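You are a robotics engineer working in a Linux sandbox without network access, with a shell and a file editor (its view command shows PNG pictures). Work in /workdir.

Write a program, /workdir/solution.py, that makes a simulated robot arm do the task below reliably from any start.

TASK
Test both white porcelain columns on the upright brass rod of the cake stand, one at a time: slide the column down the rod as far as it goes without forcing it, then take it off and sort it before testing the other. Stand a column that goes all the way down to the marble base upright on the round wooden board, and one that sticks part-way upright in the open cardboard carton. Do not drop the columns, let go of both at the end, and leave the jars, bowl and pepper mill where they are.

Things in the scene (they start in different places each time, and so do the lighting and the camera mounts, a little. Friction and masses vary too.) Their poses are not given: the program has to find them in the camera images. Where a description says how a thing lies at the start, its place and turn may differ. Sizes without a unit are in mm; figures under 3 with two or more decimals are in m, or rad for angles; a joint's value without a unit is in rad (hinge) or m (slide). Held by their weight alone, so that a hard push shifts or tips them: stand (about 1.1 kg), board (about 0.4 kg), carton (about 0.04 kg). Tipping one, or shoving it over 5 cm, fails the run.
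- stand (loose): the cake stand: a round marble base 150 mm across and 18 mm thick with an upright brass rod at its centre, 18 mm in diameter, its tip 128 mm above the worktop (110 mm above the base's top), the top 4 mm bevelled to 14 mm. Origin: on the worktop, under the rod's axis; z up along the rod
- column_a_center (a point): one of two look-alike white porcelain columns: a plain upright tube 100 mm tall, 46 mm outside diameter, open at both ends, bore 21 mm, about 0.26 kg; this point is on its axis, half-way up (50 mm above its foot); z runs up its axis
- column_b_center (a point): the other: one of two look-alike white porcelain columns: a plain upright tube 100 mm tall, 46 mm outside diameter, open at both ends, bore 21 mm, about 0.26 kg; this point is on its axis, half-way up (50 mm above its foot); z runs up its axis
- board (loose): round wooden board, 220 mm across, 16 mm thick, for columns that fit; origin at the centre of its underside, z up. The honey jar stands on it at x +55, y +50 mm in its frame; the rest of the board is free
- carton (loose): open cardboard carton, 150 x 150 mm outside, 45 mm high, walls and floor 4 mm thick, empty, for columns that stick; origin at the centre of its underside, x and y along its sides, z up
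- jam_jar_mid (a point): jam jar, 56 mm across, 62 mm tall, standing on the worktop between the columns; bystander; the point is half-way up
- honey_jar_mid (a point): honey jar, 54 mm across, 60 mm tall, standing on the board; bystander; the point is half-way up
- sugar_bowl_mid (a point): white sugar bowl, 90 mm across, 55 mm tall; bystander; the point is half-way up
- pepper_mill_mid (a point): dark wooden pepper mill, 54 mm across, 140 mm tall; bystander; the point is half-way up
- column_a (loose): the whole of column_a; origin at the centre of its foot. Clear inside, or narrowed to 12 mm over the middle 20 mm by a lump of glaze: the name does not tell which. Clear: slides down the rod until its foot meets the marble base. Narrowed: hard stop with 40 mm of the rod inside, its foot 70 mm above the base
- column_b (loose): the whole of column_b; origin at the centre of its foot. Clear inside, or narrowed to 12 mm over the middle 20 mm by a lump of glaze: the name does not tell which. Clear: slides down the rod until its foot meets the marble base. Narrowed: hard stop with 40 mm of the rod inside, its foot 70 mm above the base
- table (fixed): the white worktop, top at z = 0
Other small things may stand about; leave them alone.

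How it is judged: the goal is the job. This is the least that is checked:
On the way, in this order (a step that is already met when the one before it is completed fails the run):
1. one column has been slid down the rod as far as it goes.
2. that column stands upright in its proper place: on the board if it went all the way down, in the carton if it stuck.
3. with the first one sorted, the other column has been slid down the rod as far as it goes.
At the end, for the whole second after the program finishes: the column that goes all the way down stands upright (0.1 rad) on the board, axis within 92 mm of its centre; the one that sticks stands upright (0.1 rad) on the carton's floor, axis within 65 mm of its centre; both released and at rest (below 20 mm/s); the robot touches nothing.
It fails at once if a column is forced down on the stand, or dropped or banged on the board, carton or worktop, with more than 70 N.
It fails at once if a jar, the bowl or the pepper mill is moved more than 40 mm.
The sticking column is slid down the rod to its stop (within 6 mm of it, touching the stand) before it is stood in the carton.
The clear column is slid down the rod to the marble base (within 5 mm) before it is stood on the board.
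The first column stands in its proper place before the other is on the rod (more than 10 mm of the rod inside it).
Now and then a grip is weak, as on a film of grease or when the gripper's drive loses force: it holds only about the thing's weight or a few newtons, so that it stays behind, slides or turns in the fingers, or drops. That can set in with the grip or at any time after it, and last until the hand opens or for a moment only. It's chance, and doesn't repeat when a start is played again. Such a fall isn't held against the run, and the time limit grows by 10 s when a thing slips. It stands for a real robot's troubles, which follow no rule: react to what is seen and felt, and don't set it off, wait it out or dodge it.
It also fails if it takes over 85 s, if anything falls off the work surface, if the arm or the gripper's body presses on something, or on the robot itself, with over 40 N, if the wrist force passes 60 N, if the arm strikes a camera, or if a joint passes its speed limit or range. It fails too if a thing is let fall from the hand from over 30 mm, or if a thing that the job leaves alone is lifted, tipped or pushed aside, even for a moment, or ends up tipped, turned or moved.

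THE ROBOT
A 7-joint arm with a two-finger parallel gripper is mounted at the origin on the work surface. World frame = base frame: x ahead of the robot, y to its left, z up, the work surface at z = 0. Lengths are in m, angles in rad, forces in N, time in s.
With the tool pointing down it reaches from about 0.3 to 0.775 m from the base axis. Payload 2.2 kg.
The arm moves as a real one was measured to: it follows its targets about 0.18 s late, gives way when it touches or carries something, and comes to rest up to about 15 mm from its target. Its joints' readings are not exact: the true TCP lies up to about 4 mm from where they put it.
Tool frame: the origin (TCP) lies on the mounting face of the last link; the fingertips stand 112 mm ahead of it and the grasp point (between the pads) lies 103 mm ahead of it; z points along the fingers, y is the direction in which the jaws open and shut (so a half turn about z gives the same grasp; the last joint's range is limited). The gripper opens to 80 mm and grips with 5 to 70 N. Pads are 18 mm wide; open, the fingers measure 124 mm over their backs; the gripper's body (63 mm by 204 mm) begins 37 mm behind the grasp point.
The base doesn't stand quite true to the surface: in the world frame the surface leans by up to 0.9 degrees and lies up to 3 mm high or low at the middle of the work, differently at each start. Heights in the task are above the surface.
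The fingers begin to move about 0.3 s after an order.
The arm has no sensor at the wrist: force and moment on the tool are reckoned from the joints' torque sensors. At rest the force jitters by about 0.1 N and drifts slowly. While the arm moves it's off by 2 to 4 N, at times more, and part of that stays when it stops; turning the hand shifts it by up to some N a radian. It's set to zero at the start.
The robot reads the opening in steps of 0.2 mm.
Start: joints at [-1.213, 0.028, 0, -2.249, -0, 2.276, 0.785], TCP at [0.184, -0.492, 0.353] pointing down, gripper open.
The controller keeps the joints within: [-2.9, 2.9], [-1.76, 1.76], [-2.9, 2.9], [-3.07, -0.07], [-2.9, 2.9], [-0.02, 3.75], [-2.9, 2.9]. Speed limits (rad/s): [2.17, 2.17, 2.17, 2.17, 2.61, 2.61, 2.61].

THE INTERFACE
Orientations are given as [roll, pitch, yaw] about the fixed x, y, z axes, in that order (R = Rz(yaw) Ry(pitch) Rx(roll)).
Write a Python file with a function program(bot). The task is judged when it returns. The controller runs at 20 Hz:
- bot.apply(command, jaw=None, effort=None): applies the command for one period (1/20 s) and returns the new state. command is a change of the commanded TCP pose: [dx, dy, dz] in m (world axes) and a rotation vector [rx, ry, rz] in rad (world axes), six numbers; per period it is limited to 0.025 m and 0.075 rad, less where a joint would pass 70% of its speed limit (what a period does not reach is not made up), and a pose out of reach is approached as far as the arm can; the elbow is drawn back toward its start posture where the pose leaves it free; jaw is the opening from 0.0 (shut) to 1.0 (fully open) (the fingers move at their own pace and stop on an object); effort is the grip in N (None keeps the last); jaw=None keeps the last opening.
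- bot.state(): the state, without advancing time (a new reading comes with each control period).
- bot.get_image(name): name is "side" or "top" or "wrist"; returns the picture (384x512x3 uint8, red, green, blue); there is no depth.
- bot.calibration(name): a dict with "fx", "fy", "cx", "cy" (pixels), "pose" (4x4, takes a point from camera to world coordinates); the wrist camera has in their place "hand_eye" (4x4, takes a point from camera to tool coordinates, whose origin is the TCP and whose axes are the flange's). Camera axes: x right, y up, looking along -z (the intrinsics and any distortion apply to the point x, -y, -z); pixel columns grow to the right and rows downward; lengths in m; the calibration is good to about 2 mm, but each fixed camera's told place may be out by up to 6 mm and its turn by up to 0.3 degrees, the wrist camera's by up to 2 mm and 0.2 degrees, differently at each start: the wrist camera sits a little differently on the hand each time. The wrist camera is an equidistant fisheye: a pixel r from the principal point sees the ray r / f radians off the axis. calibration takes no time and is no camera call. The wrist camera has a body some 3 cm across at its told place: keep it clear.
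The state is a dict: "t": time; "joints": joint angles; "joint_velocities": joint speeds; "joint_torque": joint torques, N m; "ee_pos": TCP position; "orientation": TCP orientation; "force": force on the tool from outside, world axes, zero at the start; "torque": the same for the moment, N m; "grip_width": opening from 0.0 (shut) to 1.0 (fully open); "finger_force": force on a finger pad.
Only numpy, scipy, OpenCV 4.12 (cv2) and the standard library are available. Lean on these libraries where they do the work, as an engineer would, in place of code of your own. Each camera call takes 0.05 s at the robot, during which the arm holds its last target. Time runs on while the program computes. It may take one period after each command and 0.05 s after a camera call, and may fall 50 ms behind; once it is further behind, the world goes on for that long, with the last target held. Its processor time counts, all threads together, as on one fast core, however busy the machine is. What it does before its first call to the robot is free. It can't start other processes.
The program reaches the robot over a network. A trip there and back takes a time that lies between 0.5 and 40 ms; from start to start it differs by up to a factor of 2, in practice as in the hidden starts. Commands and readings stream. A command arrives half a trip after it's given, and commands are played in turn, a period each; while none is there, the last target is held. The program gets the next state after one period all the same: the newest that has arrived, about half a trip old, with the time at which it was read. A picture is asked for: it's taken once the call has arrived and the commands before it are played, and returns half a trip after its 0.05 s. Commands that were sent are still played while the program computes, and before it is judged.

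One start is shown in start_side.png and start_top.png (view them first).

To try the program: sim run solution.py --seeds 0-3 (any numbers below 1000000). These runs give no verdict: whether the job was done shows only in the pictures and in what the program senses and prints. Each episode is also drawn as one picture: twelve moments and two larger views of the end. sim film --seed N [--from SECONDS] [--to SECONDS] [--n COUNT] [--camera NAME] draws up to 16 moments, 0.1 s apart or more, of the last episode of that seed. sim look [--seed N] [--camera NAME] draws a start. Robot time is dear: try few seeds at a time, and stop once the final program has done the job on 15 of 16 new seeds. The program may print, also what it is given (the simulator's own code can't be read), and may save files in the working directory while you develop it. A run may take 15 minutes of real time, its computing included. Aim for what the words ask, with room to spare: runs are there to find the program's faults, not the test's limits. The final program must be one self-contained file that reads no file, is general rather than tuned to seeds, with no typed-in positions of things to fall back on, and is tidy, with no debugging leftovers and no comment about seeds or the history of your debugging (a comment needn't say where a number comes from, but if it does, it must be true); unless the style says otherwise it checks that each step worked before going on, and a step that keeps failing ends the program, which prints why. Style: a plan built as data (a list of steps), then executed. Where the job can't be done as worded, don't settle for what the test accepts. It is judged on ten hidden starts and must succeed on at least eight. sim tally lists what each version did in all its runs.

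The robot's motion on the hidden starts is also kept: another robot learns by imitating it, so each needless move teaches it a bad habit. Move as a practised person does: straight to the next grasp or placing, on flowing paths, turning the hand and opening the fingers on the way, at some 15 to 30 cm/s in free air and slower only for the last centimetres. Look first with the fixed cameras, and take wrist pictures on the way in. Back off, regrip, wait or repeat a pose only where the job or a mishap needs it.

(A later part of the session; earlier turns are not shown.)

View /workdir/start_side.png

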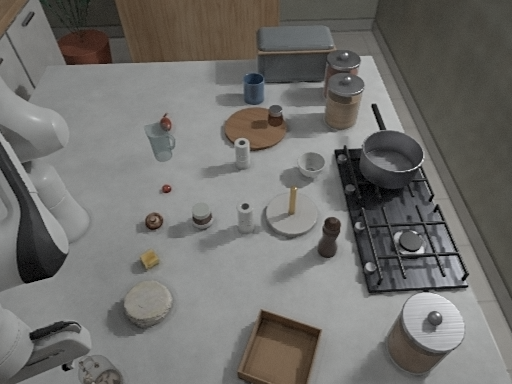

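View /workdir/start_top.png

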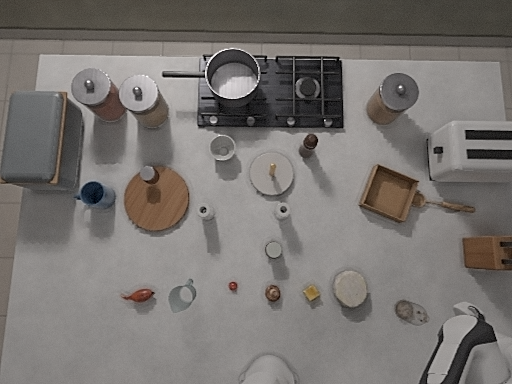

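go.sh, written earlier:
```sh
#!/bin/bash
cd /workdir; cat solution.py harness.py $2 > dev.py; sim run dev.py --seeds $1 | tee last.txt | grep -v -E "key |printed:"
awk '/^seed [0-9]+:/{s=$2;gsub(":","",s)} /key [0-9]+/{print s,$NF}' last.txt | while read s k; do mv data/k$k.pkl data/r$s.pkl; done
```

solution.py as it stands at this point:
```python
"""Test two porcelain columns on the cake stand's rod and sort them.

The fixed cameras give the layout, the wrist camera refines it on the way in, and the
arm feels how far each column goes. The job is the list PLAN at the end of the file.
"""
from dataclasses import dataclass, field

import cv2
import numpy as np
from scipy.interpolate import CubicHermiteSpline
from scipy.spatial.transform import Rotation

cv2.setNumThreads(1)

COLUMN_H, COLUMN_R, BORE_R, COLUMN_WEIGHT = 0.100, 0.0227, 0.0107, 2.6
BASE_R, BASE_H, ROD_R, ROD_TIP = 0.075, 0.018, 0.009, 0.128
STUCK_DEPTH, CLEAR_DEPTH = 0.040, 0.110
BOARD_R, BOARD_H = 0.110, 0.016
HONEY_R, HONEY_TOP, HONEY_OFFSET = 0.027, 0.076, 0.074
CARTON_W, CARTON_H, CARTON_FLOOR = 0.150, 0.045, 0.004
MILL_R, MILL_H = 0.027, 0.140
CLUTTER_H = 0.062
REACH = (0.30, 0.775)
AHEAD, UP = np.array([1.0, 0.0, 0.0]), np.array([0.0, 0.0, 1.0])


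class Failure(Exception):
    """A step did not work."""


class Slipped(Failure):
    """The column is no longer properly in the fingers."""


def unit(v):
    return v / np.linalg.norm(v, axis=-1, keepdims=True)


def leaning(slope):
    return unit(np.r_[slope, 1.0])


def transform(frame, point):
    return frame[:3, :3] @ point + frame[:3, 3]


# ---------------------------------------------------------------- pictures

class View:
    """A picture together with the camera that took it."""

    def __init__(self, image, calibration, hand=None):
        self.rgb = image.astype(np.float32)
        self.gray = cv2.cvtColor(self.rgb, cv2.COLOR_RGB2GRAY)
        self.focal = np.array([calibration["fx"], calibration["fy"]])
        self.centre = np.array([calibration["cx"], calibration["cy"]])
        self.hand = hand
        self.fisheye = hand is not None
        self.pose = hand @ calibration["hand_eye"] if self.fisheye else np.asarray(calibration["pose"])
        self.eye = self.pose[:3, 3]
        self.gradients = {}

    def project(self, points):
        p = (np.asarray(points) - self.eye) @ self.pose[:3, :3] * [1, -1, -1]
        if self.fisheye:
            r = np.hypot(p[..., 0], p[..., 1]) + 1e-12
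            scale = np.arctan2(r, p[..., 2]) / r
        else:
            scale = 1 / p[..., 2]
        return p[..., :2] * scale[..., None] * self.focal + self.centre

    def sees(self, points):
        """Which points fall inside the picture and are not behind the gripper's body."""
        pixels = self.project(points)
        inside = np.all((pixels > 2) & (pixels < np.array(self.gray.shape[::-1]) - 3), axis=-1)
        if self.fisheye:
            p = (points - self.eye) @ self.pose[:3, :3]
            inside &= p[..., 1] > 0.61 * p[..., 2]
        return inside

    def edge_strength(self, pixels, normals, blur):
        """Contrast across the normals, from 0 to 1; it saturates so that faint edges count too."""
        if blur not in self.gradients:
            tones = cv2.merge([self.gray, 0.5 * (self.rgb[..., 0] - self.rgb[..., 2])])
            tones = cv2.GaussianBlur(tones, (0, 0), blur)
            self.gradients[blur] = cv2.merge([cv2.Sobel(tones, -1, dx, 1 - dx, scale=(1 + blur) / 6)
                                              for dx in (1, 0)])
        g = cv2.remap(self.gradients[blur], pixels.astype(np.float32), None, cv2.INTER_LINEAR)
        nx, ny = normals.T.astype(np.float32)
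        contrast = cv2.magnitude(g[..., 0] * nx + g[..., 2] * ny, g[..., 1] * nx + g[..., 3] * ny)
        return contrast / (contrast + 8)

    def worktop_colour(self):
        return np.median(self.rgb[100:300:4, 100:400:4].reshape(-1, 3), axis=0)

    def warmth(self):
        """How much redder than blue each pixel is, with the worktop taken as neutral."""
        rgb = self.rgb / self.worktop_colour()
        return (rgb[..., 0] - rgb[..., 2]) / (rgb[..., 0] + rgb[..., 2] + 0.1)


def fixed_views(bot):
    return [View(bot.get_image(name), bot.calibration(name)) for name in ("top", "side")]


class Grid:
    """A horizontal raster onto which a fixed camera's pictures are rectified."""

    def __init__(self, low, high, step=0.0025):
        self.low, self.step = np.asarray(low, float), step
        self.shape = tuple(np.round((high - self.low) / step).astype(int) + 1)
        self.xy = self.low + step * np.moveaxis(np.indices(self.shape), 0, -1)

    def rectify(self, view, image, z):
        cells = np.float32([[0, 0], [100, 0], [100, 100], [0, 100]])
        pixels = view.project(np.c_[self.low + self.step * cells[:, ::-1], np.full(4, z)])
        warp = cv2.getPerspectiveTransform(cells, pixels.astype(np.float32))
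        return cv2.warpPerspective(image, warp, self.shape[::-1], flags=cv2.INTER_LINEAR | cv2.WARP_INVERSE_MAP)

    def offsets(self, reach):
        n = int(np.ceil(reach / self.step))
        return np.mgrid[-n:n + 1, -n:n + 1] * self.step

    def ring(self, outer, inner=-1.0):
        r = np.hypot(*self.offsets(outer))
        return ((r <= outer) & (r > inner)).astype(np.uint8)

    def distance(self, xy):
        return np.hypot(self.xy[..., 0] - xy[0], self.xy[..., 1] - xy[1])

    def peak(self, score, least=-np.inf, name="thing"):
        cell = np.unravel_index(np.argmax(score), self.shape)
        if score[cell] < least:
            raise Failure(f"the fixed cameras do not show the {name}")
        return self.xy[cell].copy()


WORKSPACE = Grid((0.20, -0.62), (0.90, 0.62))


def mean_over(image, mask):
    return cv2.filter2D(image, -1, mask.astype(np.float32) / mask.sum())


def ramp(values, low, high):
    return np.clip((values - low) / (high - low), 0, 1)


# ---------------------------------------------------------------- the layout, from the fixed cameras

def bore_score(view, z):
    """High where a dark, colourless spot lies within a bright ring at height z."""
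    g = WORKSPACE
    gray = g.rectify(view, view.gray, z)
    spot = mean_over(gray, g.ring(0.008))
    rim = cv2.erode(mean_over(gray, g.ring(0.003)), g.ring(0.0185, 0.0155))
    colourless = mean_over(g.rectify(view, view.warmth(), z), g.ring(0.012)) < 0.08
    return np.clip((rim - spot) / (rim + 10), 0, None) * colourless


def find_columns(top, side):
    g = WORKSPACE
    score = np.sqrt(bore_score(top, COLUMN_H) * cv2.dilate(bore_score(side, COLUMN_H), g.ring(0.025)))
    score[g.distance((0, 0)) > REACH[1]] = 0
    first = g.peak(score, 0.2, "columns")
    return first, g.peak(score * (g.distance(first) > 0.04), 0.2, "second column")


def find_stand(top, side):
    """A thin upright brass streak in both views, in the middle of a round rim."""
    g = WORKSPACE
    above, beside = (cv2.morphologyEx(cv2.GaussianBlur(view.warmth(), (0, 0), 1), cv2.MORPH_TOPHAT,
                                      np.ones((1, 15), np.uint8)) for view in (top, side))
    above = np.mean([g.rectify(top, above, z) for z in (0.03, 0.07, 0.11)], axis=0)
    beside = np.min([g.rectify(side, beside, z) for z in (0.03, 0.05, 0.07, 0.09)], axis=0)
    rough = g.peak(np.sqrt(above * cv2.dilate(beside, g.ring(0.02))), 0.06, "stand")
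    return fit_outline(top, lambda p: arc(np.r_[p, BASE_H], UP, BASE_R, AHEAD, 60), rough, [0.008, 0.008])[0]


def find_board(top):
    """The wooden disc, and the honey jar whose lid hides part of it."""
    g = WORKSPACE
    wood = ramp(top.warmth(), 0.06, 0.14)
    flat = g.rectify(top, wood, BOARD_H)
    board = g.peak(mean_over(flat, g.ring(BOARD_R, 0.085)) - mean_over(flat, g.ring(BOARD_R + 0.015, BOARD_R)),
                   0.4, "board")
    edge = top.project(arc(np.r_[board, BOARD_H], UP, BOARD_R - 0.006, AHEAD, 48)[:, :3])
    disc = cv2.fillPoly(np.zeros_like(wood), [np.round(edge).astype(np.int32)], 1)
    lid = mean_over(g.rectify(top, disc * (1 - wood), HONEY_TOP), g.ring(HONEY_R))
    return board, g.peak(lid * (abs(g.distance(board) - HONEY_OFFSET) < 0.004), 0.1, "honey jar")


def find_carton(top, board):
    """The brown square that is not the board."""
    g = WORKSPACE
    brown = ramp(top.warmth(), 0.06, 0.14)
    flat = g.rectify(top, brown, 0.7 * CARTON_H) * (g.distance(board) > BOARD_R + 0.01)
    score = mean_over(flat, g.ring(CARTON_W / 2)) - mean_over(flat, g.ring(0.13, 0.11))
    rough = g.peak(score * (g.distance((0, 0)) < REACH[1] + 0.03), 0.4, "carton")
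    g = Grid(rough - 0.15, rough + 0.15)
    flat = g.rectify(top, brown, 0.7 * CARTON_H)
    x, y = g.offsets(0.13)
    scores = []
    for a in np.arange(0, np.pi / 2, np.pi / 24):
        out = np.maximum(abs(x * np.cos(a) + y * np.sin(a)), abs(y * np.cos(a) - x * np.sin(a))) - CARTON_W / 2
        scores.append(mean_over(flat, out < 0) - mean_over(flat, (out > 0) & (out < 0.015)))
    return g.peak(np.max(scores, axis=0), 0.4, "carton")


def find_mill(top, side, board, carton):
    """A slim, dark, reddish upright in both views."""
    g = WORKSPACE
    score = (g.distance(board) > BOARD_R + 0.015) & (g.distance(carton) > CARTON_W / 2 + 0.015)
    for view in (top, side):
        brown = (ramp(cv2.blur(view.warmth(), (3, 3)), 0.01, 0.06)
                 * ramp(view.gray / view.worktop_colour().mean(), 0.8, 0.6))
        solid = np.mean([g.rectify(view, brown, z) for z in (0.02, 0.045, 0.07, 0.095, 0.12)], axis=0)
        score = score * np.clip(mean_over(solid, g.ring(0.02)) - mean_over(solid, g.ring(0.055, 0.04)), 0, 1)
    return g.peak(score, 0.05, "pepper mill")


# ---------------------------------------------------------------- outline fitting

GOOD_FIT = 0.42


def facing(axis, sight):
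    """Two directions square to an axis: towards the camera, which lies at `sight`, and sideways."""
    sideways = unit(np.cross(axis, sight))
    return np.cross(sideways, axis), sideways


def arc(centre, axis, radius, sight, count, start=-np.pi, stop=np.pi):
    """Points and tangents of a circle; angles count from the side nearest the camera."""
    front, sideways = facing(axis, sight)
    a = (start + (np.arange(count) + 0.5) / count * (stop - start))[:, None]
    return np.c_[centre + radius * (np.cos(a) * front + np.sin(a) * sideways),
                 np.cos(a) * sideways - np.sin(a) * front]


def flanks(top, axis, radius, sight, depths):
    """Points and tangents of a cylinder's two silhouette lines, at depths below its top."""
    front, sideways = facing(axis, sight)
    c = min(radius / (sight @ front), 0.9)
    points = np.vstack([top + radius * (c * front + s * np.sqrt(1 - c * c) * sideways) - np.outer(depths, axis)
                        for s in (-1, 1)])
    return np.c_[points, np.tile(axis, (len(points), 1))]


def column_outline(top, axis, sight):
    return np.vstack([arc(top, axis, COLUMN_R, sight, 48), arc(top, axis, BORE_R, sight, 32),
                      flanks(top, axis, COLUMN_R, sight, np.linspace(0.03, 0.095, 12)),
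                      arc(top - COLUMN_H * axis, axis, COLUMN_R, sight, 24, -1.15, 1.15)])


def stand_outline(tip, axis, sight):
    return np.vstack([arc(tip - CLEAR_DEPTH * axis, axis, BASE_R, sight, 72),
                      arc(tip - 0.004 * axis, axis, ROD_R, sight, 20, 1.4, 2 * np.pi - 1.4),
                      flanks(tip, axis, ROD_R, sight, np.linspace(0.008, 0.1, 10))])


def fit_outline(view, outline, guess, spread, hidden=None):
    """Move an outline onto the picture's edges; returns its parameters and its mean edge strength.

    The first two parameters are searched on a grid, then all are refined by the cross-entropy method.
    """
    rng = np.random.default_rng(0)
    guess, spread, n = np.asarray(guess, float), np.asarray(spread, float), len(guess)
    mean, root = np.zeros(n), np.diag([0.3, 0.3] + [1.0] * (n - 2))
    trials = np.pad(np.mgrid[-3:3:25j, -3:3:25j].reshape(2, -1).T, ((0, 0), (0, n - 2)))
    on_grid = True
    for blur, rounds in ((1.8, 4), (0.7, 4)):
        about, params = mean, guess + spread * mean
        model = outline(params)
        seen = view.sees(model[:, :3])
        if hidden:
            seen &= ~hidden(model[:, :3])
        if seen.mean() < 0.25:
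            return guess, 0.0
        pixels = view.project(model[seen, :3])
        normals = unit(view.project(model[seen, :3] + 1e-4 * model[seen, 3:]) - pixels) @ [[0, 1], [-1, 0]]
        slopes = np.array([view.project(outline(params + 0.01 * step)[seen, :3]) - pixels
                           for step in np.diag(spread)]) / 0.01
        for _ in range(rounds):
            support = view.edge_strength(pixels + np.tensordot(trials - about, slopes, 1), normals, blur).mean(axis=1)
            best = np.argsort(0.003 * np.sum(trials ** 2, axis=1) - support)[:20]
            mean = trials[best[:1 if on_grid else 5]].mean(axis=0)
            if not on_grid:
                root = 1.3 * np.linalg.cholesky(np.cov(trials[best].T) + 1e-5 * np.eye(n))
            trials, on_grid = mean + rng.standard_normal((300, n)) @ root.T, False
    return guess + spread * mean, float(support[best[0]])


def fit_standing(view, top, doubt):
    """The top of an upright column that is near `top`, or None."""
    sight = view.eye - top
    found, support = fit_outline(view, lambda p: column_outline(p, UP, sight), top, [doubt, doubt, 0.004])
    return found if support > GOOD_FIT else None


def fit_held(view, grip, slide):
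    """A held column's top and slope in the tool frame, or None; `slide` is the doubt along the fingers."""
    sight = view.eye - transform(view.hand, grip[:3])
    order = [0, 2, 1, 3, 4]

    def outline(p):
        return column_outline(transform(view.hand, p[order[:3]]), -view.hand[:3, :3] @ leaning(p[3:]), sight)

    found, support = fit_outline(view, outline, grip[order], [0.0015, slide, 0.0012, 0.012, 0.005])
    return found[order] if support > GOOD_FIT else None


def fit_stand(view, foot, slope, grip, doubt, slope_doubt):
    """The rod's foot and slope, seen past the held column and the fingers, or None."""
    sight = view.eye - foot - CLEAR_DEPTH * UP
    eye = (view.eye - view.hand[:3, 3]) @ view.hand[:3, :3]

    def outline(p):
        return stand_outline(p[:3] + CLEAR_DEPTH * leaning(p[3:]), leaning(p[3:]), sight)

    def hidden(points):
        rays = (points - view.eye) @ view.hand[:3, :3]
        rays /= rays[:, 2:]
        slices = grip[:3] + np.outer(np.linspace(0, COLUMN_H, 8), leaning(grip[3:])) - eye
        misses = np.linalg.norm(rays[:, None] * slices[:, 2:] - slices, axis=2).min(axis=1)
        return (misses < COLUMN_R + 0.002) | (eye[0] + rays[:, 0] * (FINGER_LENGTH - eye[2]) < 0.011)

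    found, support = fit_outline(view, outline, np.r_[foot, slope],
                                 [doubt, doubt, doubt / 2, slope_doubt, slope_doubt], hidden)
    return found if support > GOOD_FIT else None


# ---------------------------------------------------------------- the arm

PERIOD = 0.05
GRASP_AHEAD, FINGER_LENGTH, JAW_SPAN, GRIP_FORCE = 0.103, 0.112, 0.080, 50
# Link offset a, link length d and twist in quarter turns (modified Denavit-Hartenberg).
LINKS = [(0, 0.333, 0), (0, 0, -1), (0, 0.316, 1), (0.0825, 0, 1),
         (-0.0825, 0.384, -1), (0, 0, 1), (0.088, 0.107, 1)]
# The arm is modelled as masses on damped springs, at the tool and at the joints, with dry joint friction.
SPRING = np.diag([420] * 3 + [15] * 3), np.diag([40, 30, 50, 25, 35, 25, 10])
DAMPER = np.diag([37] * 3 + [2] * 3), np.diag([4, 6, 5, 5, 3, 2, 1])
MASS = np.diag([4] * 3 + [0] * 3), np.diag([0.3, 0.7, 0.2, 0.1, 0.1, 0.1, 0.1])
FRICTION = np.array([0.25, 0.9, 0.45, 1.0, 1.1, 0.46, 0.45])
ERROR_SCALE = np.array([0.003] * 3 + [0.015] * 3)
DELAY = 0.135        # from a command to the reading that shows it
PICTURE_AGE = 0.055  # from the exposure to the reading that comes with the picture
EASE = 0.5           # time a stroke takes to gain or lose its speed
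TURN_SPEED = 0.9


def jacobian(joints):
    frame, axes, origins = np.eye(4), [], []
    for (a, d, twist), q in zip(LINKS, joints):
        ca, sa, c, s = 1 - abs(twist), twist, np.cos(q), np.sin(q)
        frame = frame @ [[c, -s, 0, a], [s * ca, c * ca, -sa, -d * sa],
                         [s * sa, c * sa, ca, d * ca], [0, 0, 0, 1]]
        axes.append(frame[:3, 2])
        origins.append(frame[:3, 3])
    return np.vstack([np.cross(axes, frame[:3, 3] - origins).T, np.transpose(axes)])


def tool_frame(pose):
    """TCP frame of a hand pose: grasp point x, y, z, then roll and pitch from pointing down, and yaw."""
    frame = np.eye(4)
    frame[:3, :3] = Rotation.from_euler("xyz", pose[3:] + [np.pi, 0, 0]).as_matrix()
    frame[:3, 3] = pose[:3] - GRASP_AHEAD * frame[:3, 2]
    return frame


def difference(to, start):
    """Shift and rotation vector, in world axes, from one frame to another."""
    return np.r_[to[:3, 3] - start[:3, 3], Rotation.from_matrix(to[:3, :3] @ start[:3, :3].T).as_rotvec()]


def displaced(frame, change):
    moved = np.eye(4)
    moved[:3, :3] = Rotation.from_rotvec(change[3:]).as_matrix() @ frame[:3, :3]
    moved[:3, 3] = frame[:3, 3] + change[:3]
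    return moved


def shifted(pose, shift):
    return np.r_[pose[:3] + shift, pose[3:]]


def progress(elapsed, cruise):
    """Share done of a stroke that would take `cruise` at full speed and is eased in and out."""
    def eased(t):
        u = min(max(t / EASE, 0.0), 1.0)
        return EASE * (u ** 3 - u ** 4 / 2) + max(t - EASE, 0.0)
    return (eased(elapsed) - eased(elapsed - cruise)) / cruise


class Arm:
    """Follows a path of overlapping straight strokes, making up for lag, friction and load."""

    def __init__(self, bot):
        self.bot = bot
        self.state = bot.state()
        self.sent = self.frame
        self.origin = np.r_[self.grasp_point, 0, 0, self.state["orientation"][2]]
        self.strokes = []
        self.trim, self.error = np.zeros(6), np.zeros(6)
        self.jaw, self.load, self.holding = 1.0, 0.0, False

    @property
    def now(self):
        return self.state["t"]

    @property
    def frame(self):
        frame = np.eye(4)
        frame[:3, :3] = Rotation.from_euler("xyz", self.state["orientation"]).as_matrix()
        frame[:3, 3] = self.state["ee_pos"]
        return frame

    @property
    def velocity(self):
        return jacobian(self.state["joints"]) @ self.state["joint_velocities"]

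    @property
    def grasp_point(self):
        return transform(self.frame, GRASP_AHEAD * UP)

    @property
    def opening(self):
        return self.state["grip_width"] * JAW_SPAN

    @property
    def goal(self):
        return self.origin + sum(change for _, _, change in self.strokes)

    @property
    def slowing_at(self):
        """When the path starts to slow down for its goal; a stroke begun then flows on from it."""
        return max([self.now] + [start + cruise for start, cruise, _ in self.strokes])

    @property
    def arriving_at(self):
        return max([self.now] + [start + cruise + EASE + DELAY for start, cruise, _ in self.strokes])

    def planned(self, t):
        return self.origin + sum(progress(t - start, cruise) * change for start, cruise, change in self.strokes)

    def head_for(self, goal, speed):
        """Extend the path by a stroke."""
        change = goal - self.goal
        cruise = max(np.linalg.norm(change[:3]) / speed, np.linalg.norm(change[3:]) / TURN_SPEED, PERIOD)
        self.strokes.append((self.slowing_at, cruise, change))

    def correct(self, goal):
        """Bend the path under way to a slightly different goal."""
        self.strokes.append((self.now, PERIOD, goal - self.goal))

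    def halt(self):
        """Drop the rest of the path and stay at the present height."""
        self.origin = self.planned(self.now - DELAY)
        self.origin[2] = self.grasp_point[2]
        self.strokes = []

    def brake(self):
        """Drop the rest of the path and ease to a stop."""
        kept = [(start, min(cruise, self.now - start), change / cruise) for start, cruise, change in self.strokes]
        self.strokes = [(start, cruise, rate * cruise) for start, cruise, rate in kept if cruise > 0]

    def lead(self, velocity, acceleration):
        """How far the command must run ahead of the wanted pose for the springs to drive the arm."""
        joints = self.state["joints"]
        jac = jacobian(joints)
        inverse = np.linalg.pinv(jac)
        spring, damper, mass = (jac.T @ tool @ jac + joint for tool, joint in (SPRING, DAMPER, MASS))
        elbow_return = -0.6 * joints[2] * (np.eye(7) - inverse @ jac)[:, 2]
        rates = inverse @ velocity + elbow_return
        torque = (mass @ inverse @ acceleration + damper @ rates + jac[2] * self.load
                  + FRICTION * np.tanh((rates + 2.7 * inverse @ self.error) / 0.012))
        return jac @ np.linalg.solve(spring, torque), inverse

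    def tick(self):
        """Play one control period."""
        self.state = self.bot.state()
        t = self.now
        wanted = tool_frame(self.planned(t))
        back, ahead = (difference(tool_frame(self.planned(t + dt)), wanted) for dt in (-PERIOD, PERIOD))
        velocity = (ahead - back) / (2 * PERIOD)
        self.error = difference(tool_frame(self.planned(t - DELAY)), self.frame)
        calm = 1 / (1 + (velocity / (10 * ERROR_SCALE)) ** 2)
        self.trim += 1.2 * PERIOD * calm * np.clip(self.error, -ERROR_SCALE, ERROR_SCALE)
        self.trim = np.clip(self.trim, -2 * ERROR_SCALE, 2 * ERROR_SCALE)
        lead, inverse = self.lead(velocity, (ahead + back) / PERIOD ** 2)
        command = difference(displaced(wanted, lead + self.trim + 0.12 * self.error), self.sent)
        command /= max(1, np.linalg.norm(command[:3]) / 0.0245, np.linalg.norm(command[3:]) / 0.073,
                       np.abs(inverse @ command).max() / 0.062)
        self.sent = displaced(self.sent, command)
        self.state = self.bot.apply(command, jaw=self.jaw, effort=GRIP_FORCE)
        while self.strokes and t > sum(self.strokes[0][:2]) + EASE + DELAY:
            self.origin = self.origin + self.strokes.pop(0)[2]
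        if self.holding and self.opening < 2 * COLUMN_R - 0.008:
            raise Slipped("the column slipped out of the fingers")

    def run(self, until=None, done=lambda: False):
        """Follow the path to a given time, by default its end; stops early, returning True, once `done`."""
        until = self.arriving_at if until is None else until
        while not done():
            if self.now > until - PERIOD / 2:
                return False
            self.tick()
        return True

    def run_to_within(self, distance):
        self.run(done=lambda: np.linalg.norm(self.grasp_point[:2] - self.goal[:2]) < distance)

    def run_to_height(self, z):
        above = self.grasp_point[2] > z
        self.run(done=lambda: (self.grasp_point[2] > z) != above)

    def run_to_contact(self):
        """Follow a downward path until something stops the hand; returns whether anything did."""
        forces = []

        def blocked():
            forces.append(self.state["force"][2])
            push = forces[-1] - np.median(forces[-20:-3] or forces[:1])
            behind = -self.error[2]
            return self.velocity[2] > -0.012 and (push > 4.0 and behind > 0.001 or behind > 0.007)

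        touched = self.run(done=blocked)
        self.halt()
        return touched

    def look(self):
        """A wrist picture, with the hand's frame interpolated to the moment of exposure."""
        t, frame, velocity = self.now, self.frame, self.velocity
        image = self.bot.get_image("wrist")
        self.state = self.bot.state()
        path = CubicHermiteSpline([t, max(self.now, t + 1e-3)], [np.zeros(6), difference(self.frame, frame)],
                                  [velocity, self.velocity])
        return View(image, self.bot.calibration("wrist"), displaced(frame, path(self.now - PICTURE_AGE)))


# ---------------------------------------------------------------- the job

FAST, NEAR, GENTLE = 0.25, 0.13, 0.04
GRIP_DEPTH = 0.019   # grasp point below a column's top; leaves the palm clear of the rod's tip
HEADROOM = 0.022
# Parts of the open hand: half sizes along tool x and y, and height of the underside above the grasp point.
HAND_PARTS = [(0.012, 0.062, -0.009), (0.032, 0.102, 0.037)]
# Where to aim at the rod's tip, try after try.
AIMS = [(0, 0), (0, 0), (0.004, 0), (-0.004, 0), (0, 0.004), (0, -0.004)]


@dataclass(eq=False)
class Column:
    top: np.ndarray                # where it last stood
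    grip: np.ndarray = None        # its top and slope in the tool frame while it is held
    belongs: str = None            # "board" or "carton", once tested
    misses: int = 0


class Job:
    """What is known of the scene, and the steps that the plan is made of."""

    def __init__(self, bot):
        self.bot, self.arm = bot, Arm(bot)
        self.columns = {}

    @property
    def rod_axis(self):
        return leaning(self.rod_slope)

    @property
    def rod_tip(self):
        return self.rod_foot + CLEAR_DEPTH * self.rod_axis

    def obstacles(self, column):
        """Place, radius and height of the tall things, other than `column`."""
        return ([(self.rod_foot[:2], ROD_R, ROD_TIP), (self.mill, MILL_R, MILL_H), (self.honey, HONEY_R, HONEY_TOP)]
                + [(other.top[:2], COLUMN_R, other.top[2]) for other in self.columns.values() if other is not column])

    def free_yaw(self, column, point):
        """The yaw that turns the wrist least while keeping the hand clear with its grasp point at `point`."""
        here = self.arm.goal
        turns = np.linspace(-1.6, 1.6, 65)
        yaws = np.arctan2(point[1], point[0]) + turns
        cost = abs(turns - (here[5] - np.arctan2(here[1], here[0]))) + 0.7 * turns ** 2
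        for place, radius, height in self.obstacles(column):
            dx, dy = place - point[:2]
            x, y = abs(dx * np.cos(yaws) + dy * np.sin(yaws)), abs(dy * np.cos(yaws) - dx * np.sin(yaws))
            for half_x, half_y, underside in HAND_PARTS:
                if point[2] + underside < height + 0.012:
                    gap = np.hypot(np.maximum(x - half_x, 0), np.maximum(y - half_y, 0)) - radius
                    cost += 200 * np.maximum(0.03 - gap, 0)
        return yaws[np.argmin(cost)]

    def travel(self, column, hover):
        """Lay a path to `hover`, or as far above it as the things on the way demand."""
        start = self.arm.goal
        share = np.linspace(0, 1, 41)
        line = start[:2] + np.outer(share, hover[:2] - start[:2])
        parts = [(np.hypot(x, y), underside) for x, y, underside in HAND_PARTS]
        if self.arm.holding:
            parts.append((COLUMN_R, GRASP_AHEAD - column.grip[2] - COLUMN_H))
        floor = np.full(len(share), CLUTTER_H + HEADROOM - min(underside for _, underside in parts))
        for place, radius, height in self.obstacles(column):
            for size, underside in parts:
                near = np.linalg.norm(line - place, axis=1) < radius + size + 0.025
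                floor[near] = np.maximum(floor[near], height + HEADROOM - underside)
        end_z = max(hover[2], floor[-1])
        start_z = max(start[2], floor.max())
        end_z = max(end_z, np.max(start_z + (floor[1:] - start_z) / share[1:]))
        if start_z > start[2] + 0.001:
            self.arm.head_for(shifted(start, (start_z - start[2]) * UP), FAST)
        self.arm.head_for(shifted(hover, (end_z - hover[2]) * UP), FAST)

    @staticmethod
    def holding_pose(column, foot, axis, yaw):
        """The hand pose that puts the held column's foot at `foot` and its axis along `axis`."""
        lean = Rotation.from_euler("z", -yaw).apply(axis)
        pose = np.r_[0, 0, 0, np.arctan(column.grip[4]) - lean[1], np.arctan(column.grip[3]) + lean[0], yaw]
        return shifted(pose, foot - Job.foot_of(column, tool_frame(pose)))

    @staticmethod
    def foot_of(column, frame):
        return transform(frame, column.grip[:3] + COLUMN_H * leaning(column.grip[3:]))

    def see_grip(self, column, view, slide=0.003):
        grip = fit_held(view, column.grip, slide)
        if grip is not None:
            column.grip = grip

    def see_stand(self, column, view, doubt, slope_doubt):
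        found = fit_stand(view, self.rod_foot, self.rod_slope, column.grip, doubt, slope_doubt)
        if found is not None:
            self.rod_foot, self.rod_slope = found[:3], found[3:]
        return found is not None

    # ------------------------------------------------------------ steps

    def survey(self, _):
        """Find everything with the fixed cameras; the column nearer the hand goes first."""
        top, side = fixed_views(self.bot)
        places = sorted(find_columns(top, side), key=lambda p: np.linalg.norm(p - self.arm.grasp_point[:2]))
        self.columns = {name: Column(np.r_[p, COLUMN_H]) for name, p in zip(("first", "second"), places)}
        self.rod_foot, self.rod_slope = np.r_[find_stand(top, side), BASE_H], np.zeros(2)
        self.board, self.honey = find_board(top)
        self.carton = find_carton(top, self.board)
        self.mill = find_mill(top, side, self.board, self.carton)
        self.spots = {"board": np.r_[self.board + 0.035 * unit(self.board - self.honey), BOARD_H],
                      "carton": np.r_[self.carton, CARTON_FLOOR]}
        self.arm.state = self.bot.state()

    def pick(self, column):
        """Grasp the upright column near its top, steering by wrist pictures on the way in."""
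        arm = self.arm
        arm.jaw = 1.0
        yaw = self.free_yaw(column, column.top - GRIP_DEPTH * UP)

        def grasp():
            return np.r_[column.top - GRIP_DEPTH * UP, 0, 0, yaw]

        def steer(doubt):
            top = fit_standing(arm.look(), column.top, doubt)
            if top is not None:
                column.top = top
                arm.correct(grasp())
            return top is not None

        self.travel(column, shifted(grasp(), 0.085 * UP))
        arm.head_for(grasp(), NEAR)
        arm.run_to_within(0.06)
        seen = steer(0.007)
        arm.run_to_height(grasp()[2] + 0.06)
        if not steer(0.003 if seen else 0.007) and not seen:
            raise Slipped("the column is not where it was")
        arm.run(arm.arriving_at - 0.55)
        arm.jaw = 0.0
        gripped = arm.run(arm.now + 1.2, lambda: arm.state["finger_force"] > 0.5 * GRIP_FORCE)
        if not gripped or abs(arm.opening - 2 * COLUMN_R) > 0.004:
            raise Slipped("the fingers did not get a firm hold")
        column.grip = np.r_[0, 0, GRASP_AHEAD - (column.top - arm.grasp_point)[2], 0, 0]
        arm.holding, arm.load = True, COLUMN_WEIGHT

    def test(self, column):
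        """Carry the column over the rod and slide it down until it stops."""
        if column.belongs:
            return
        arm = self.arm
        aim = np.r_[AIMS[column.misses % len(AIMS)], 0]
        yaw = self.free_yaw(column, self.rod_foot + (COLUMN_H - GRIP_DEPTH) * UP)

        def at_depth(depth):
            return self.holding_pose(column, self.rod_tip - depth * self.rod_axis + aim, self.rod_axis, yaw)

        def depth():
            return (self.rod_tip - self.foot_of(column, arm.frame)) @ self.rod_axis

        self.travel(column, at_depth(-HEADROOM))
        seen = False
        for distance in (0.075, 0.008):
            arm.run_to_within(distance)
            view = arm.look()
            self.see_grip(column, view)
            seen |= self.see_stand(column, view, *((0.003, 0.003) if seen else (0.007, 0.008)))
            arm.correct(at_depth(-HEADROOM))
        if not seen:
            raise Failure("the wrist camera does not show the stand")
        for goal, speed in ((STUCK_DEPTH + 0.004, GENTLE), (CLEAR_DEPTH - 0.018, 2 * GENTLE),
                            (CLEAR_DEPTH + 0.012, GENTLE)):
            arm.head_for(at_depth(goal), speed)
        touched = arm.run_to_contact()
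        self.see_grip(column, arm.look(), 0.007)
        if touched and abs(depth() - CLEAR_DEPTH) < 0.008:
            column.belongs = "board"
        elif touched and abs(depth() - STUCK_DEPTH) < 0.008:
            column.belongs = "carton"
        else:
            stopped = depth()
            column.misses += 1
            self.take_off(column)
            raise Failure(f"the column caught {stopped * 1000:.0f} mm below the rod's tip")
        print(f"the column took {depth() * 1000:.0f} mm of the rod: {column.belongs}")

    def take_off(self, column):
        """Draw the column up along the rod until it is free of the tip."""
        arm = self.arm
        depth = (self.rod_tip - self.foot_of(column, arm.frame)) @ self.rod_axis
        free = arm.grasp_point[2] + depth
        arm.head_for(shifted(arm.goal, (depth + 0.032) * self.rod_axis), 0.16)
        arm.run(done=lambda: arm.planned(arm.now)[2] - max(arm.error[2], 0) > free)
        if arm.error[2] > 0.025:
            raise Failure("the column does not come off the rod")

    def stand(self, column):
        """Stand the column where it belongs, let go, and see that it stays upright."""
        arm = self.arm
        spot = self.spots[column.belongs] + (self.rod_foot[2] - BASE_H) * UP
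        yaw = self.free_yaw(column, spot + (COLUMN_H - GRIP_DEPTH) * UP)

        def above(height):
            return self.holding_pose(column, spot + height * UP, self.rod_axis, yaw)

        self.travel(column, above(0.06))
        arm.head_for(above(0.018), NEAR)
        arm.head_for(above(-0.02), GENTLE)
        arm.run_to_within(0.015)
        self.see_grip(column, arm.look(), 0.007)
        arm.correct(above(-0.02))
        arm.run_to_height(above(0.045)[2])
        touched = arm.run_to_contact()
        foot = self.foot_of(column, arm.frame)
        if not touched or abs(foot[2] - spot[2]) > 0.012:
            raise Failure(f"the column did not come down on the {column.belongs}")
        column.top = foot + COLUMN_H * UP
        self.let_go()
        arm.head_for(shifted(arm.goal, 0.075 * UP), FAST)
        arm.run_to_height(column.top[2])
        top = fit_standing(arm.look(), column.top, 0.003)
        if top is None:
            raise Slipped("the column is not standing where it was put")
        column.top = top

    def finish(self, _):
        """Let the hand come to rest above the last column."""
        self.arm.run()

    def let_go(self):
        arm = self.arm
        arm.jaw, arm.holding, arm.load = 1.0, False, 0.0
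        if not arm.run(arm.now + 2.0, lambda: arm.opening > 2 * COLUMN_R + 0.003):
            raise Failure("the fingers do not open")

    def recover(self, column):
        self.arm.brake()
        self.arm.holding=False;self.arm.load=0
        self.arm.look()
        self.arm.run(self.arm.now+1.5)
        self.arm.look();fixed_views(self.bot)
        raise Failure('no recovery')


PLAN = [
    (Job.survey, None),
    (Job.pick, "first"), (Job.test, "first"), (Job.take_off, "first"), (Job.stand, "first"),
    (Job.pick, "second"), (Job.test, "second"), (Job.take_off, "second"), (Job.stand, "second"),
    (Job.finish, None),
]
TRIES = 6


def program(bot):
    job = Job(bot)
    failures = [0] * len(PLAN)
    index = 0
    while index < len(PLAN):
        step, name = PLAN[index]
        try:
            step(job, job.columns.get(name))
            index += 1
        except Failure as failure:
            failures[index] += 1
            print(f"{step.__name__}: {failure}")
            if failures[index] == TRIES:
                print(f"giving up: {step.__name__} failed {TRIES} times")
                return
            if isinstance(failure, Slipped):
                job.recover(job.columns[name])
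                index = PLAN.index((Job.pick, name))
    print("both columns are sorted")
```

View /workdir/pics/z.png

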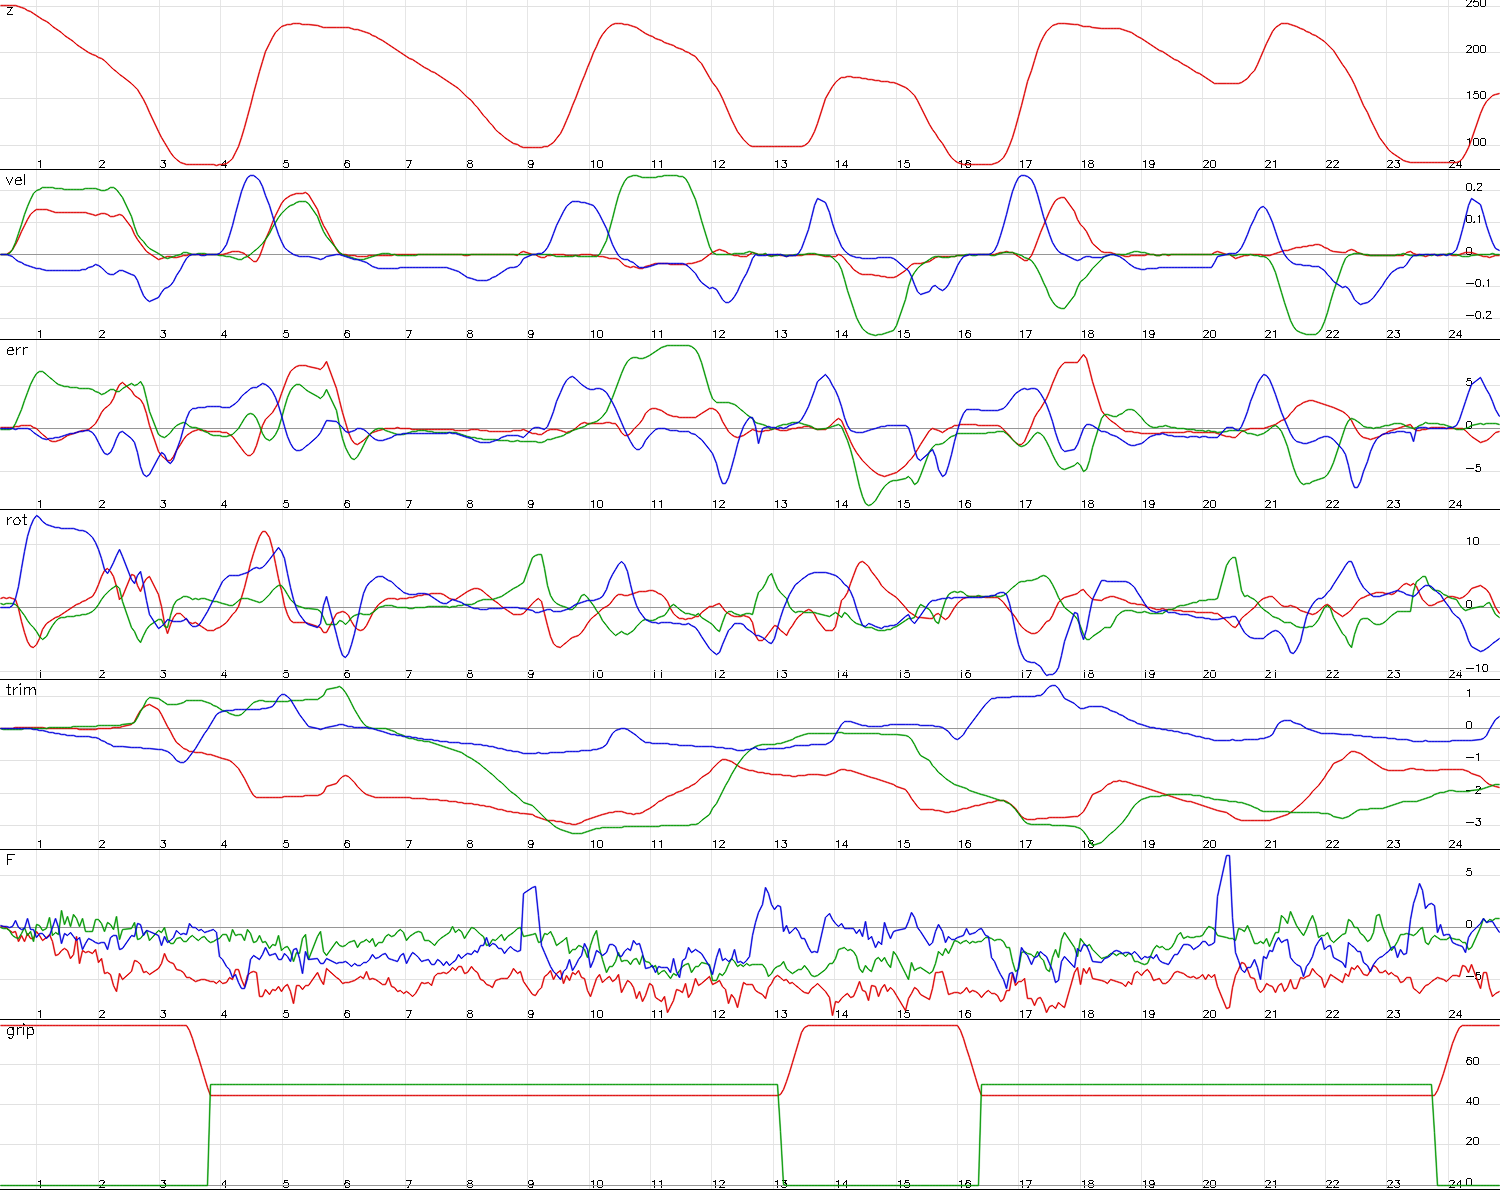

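View /workdir/pics/film_18_0.png

```bash
cd /workdir; sed -i 's/^BASE_R, BASE_H, ROD_R, ROD_TIP = 0.075,/BASE_R, BASE_H, ROD_R, ROD_TIP = 0.0742,/; s/^DELAY = 0.135 /DELAY = 0.145 /' solution.py; ./go.sh 1-6
```

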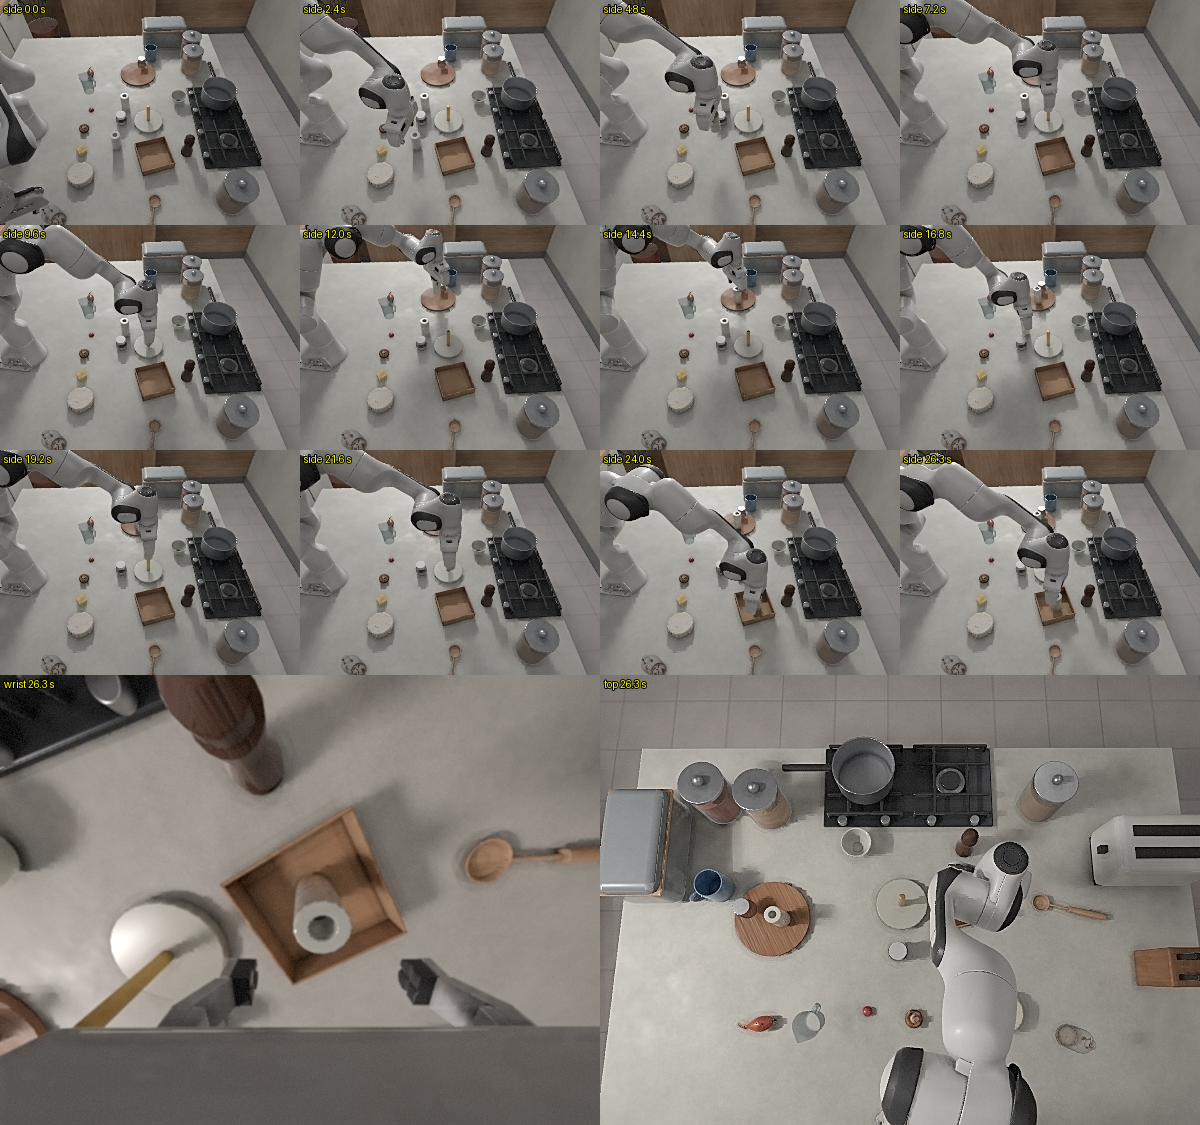

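```text
seed 1: ran (28.31 s, 0.18 s of it while the program computed)
  peaks (forces smoothed over 0.04 s; joint_speed as a share of its limit): {'wrist_N': 8.28, 'joint_speed': 0.35}
    8.4 the column took 39 mm of the rod: carton
    21.9 the column took 108 mm of the rod: board
    26.8 both columns are sorted
seed 2: ran (29.3 s, 0.17 s of it while the program computed)
  peaks (forces smoothed over 0.04 s; joint_speed as a share of its limit): {'wrist_N': 8.83, 'joint_speed': 0.42}
    8.3 the column took 39 mm of the rod: carton
    22.3 the column took 108 mm of the rod: board
    27.8 both columns are sorted
seed 3: ran (26.6 s, 0.19 s of it while the program computed)
  peaks (forces smoothed over 0.04 s; joint_speed as a share of its limit): {'wrist_N': 9.8, 'joint_speed': 0.31}
    9.1 the column took 110 mm of the rod: board
    20.1 the column took 39 mm of the rod: carton
    25.1 both columns are sorted
seed 4: ran (28.81 s, 0.17 s of it while the program computed)
  peaks (forces smoothed over 0.04 s; joint_speed as a share of its limit): {'wrist_N': 8.25, 'joint_speed': 0.45}
    8.3 the column took 39 mm of the rod: carton
    21.8 the column took 109 mm of the rod: board
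    27.3 both columns are sorted
seed 5: ran (28.77 s, 0.17 s of it while the program computed)
  peaks (forces smoothed over 0.04 s; joint_speed as a share of its limit): {'wrist_N': 10.24, 'joint_speed': 0.45}
    7.4 the column took 40 mm of the rod: carton
    21.8 the column took 109 mm of the rod: board
    27.3 both columns are sorted
seed 6: ran (27.02 s, 0.19 s of it while the program computed)
  peaks (forces smoothed over 0.04 s; joint_speed as a share of its limit): {'wrist_N': 12.85, 'joint_speed': 0.43}
    8.1 the column took 41 mm of the rod: carton
    20.2 the column took 110 mm of the rod: board
    25.6 both columns are sorted
seed 1 drawn, picture: /workdir/pics/film_24_1.png
seed 2 drawn, picture: /workdir/pics/film_24_2.png
seed 3 drawn, picture: /workdir/pics/film_24_3.png
seed 4 drawn, picture: /workdir/pics/film_24_4.png
seed 5 drawn, picture: /workdir/pics/film_24_5.png
seed 6 drawn, picture: /workdir/pics/film_24_6.png
6 run
```

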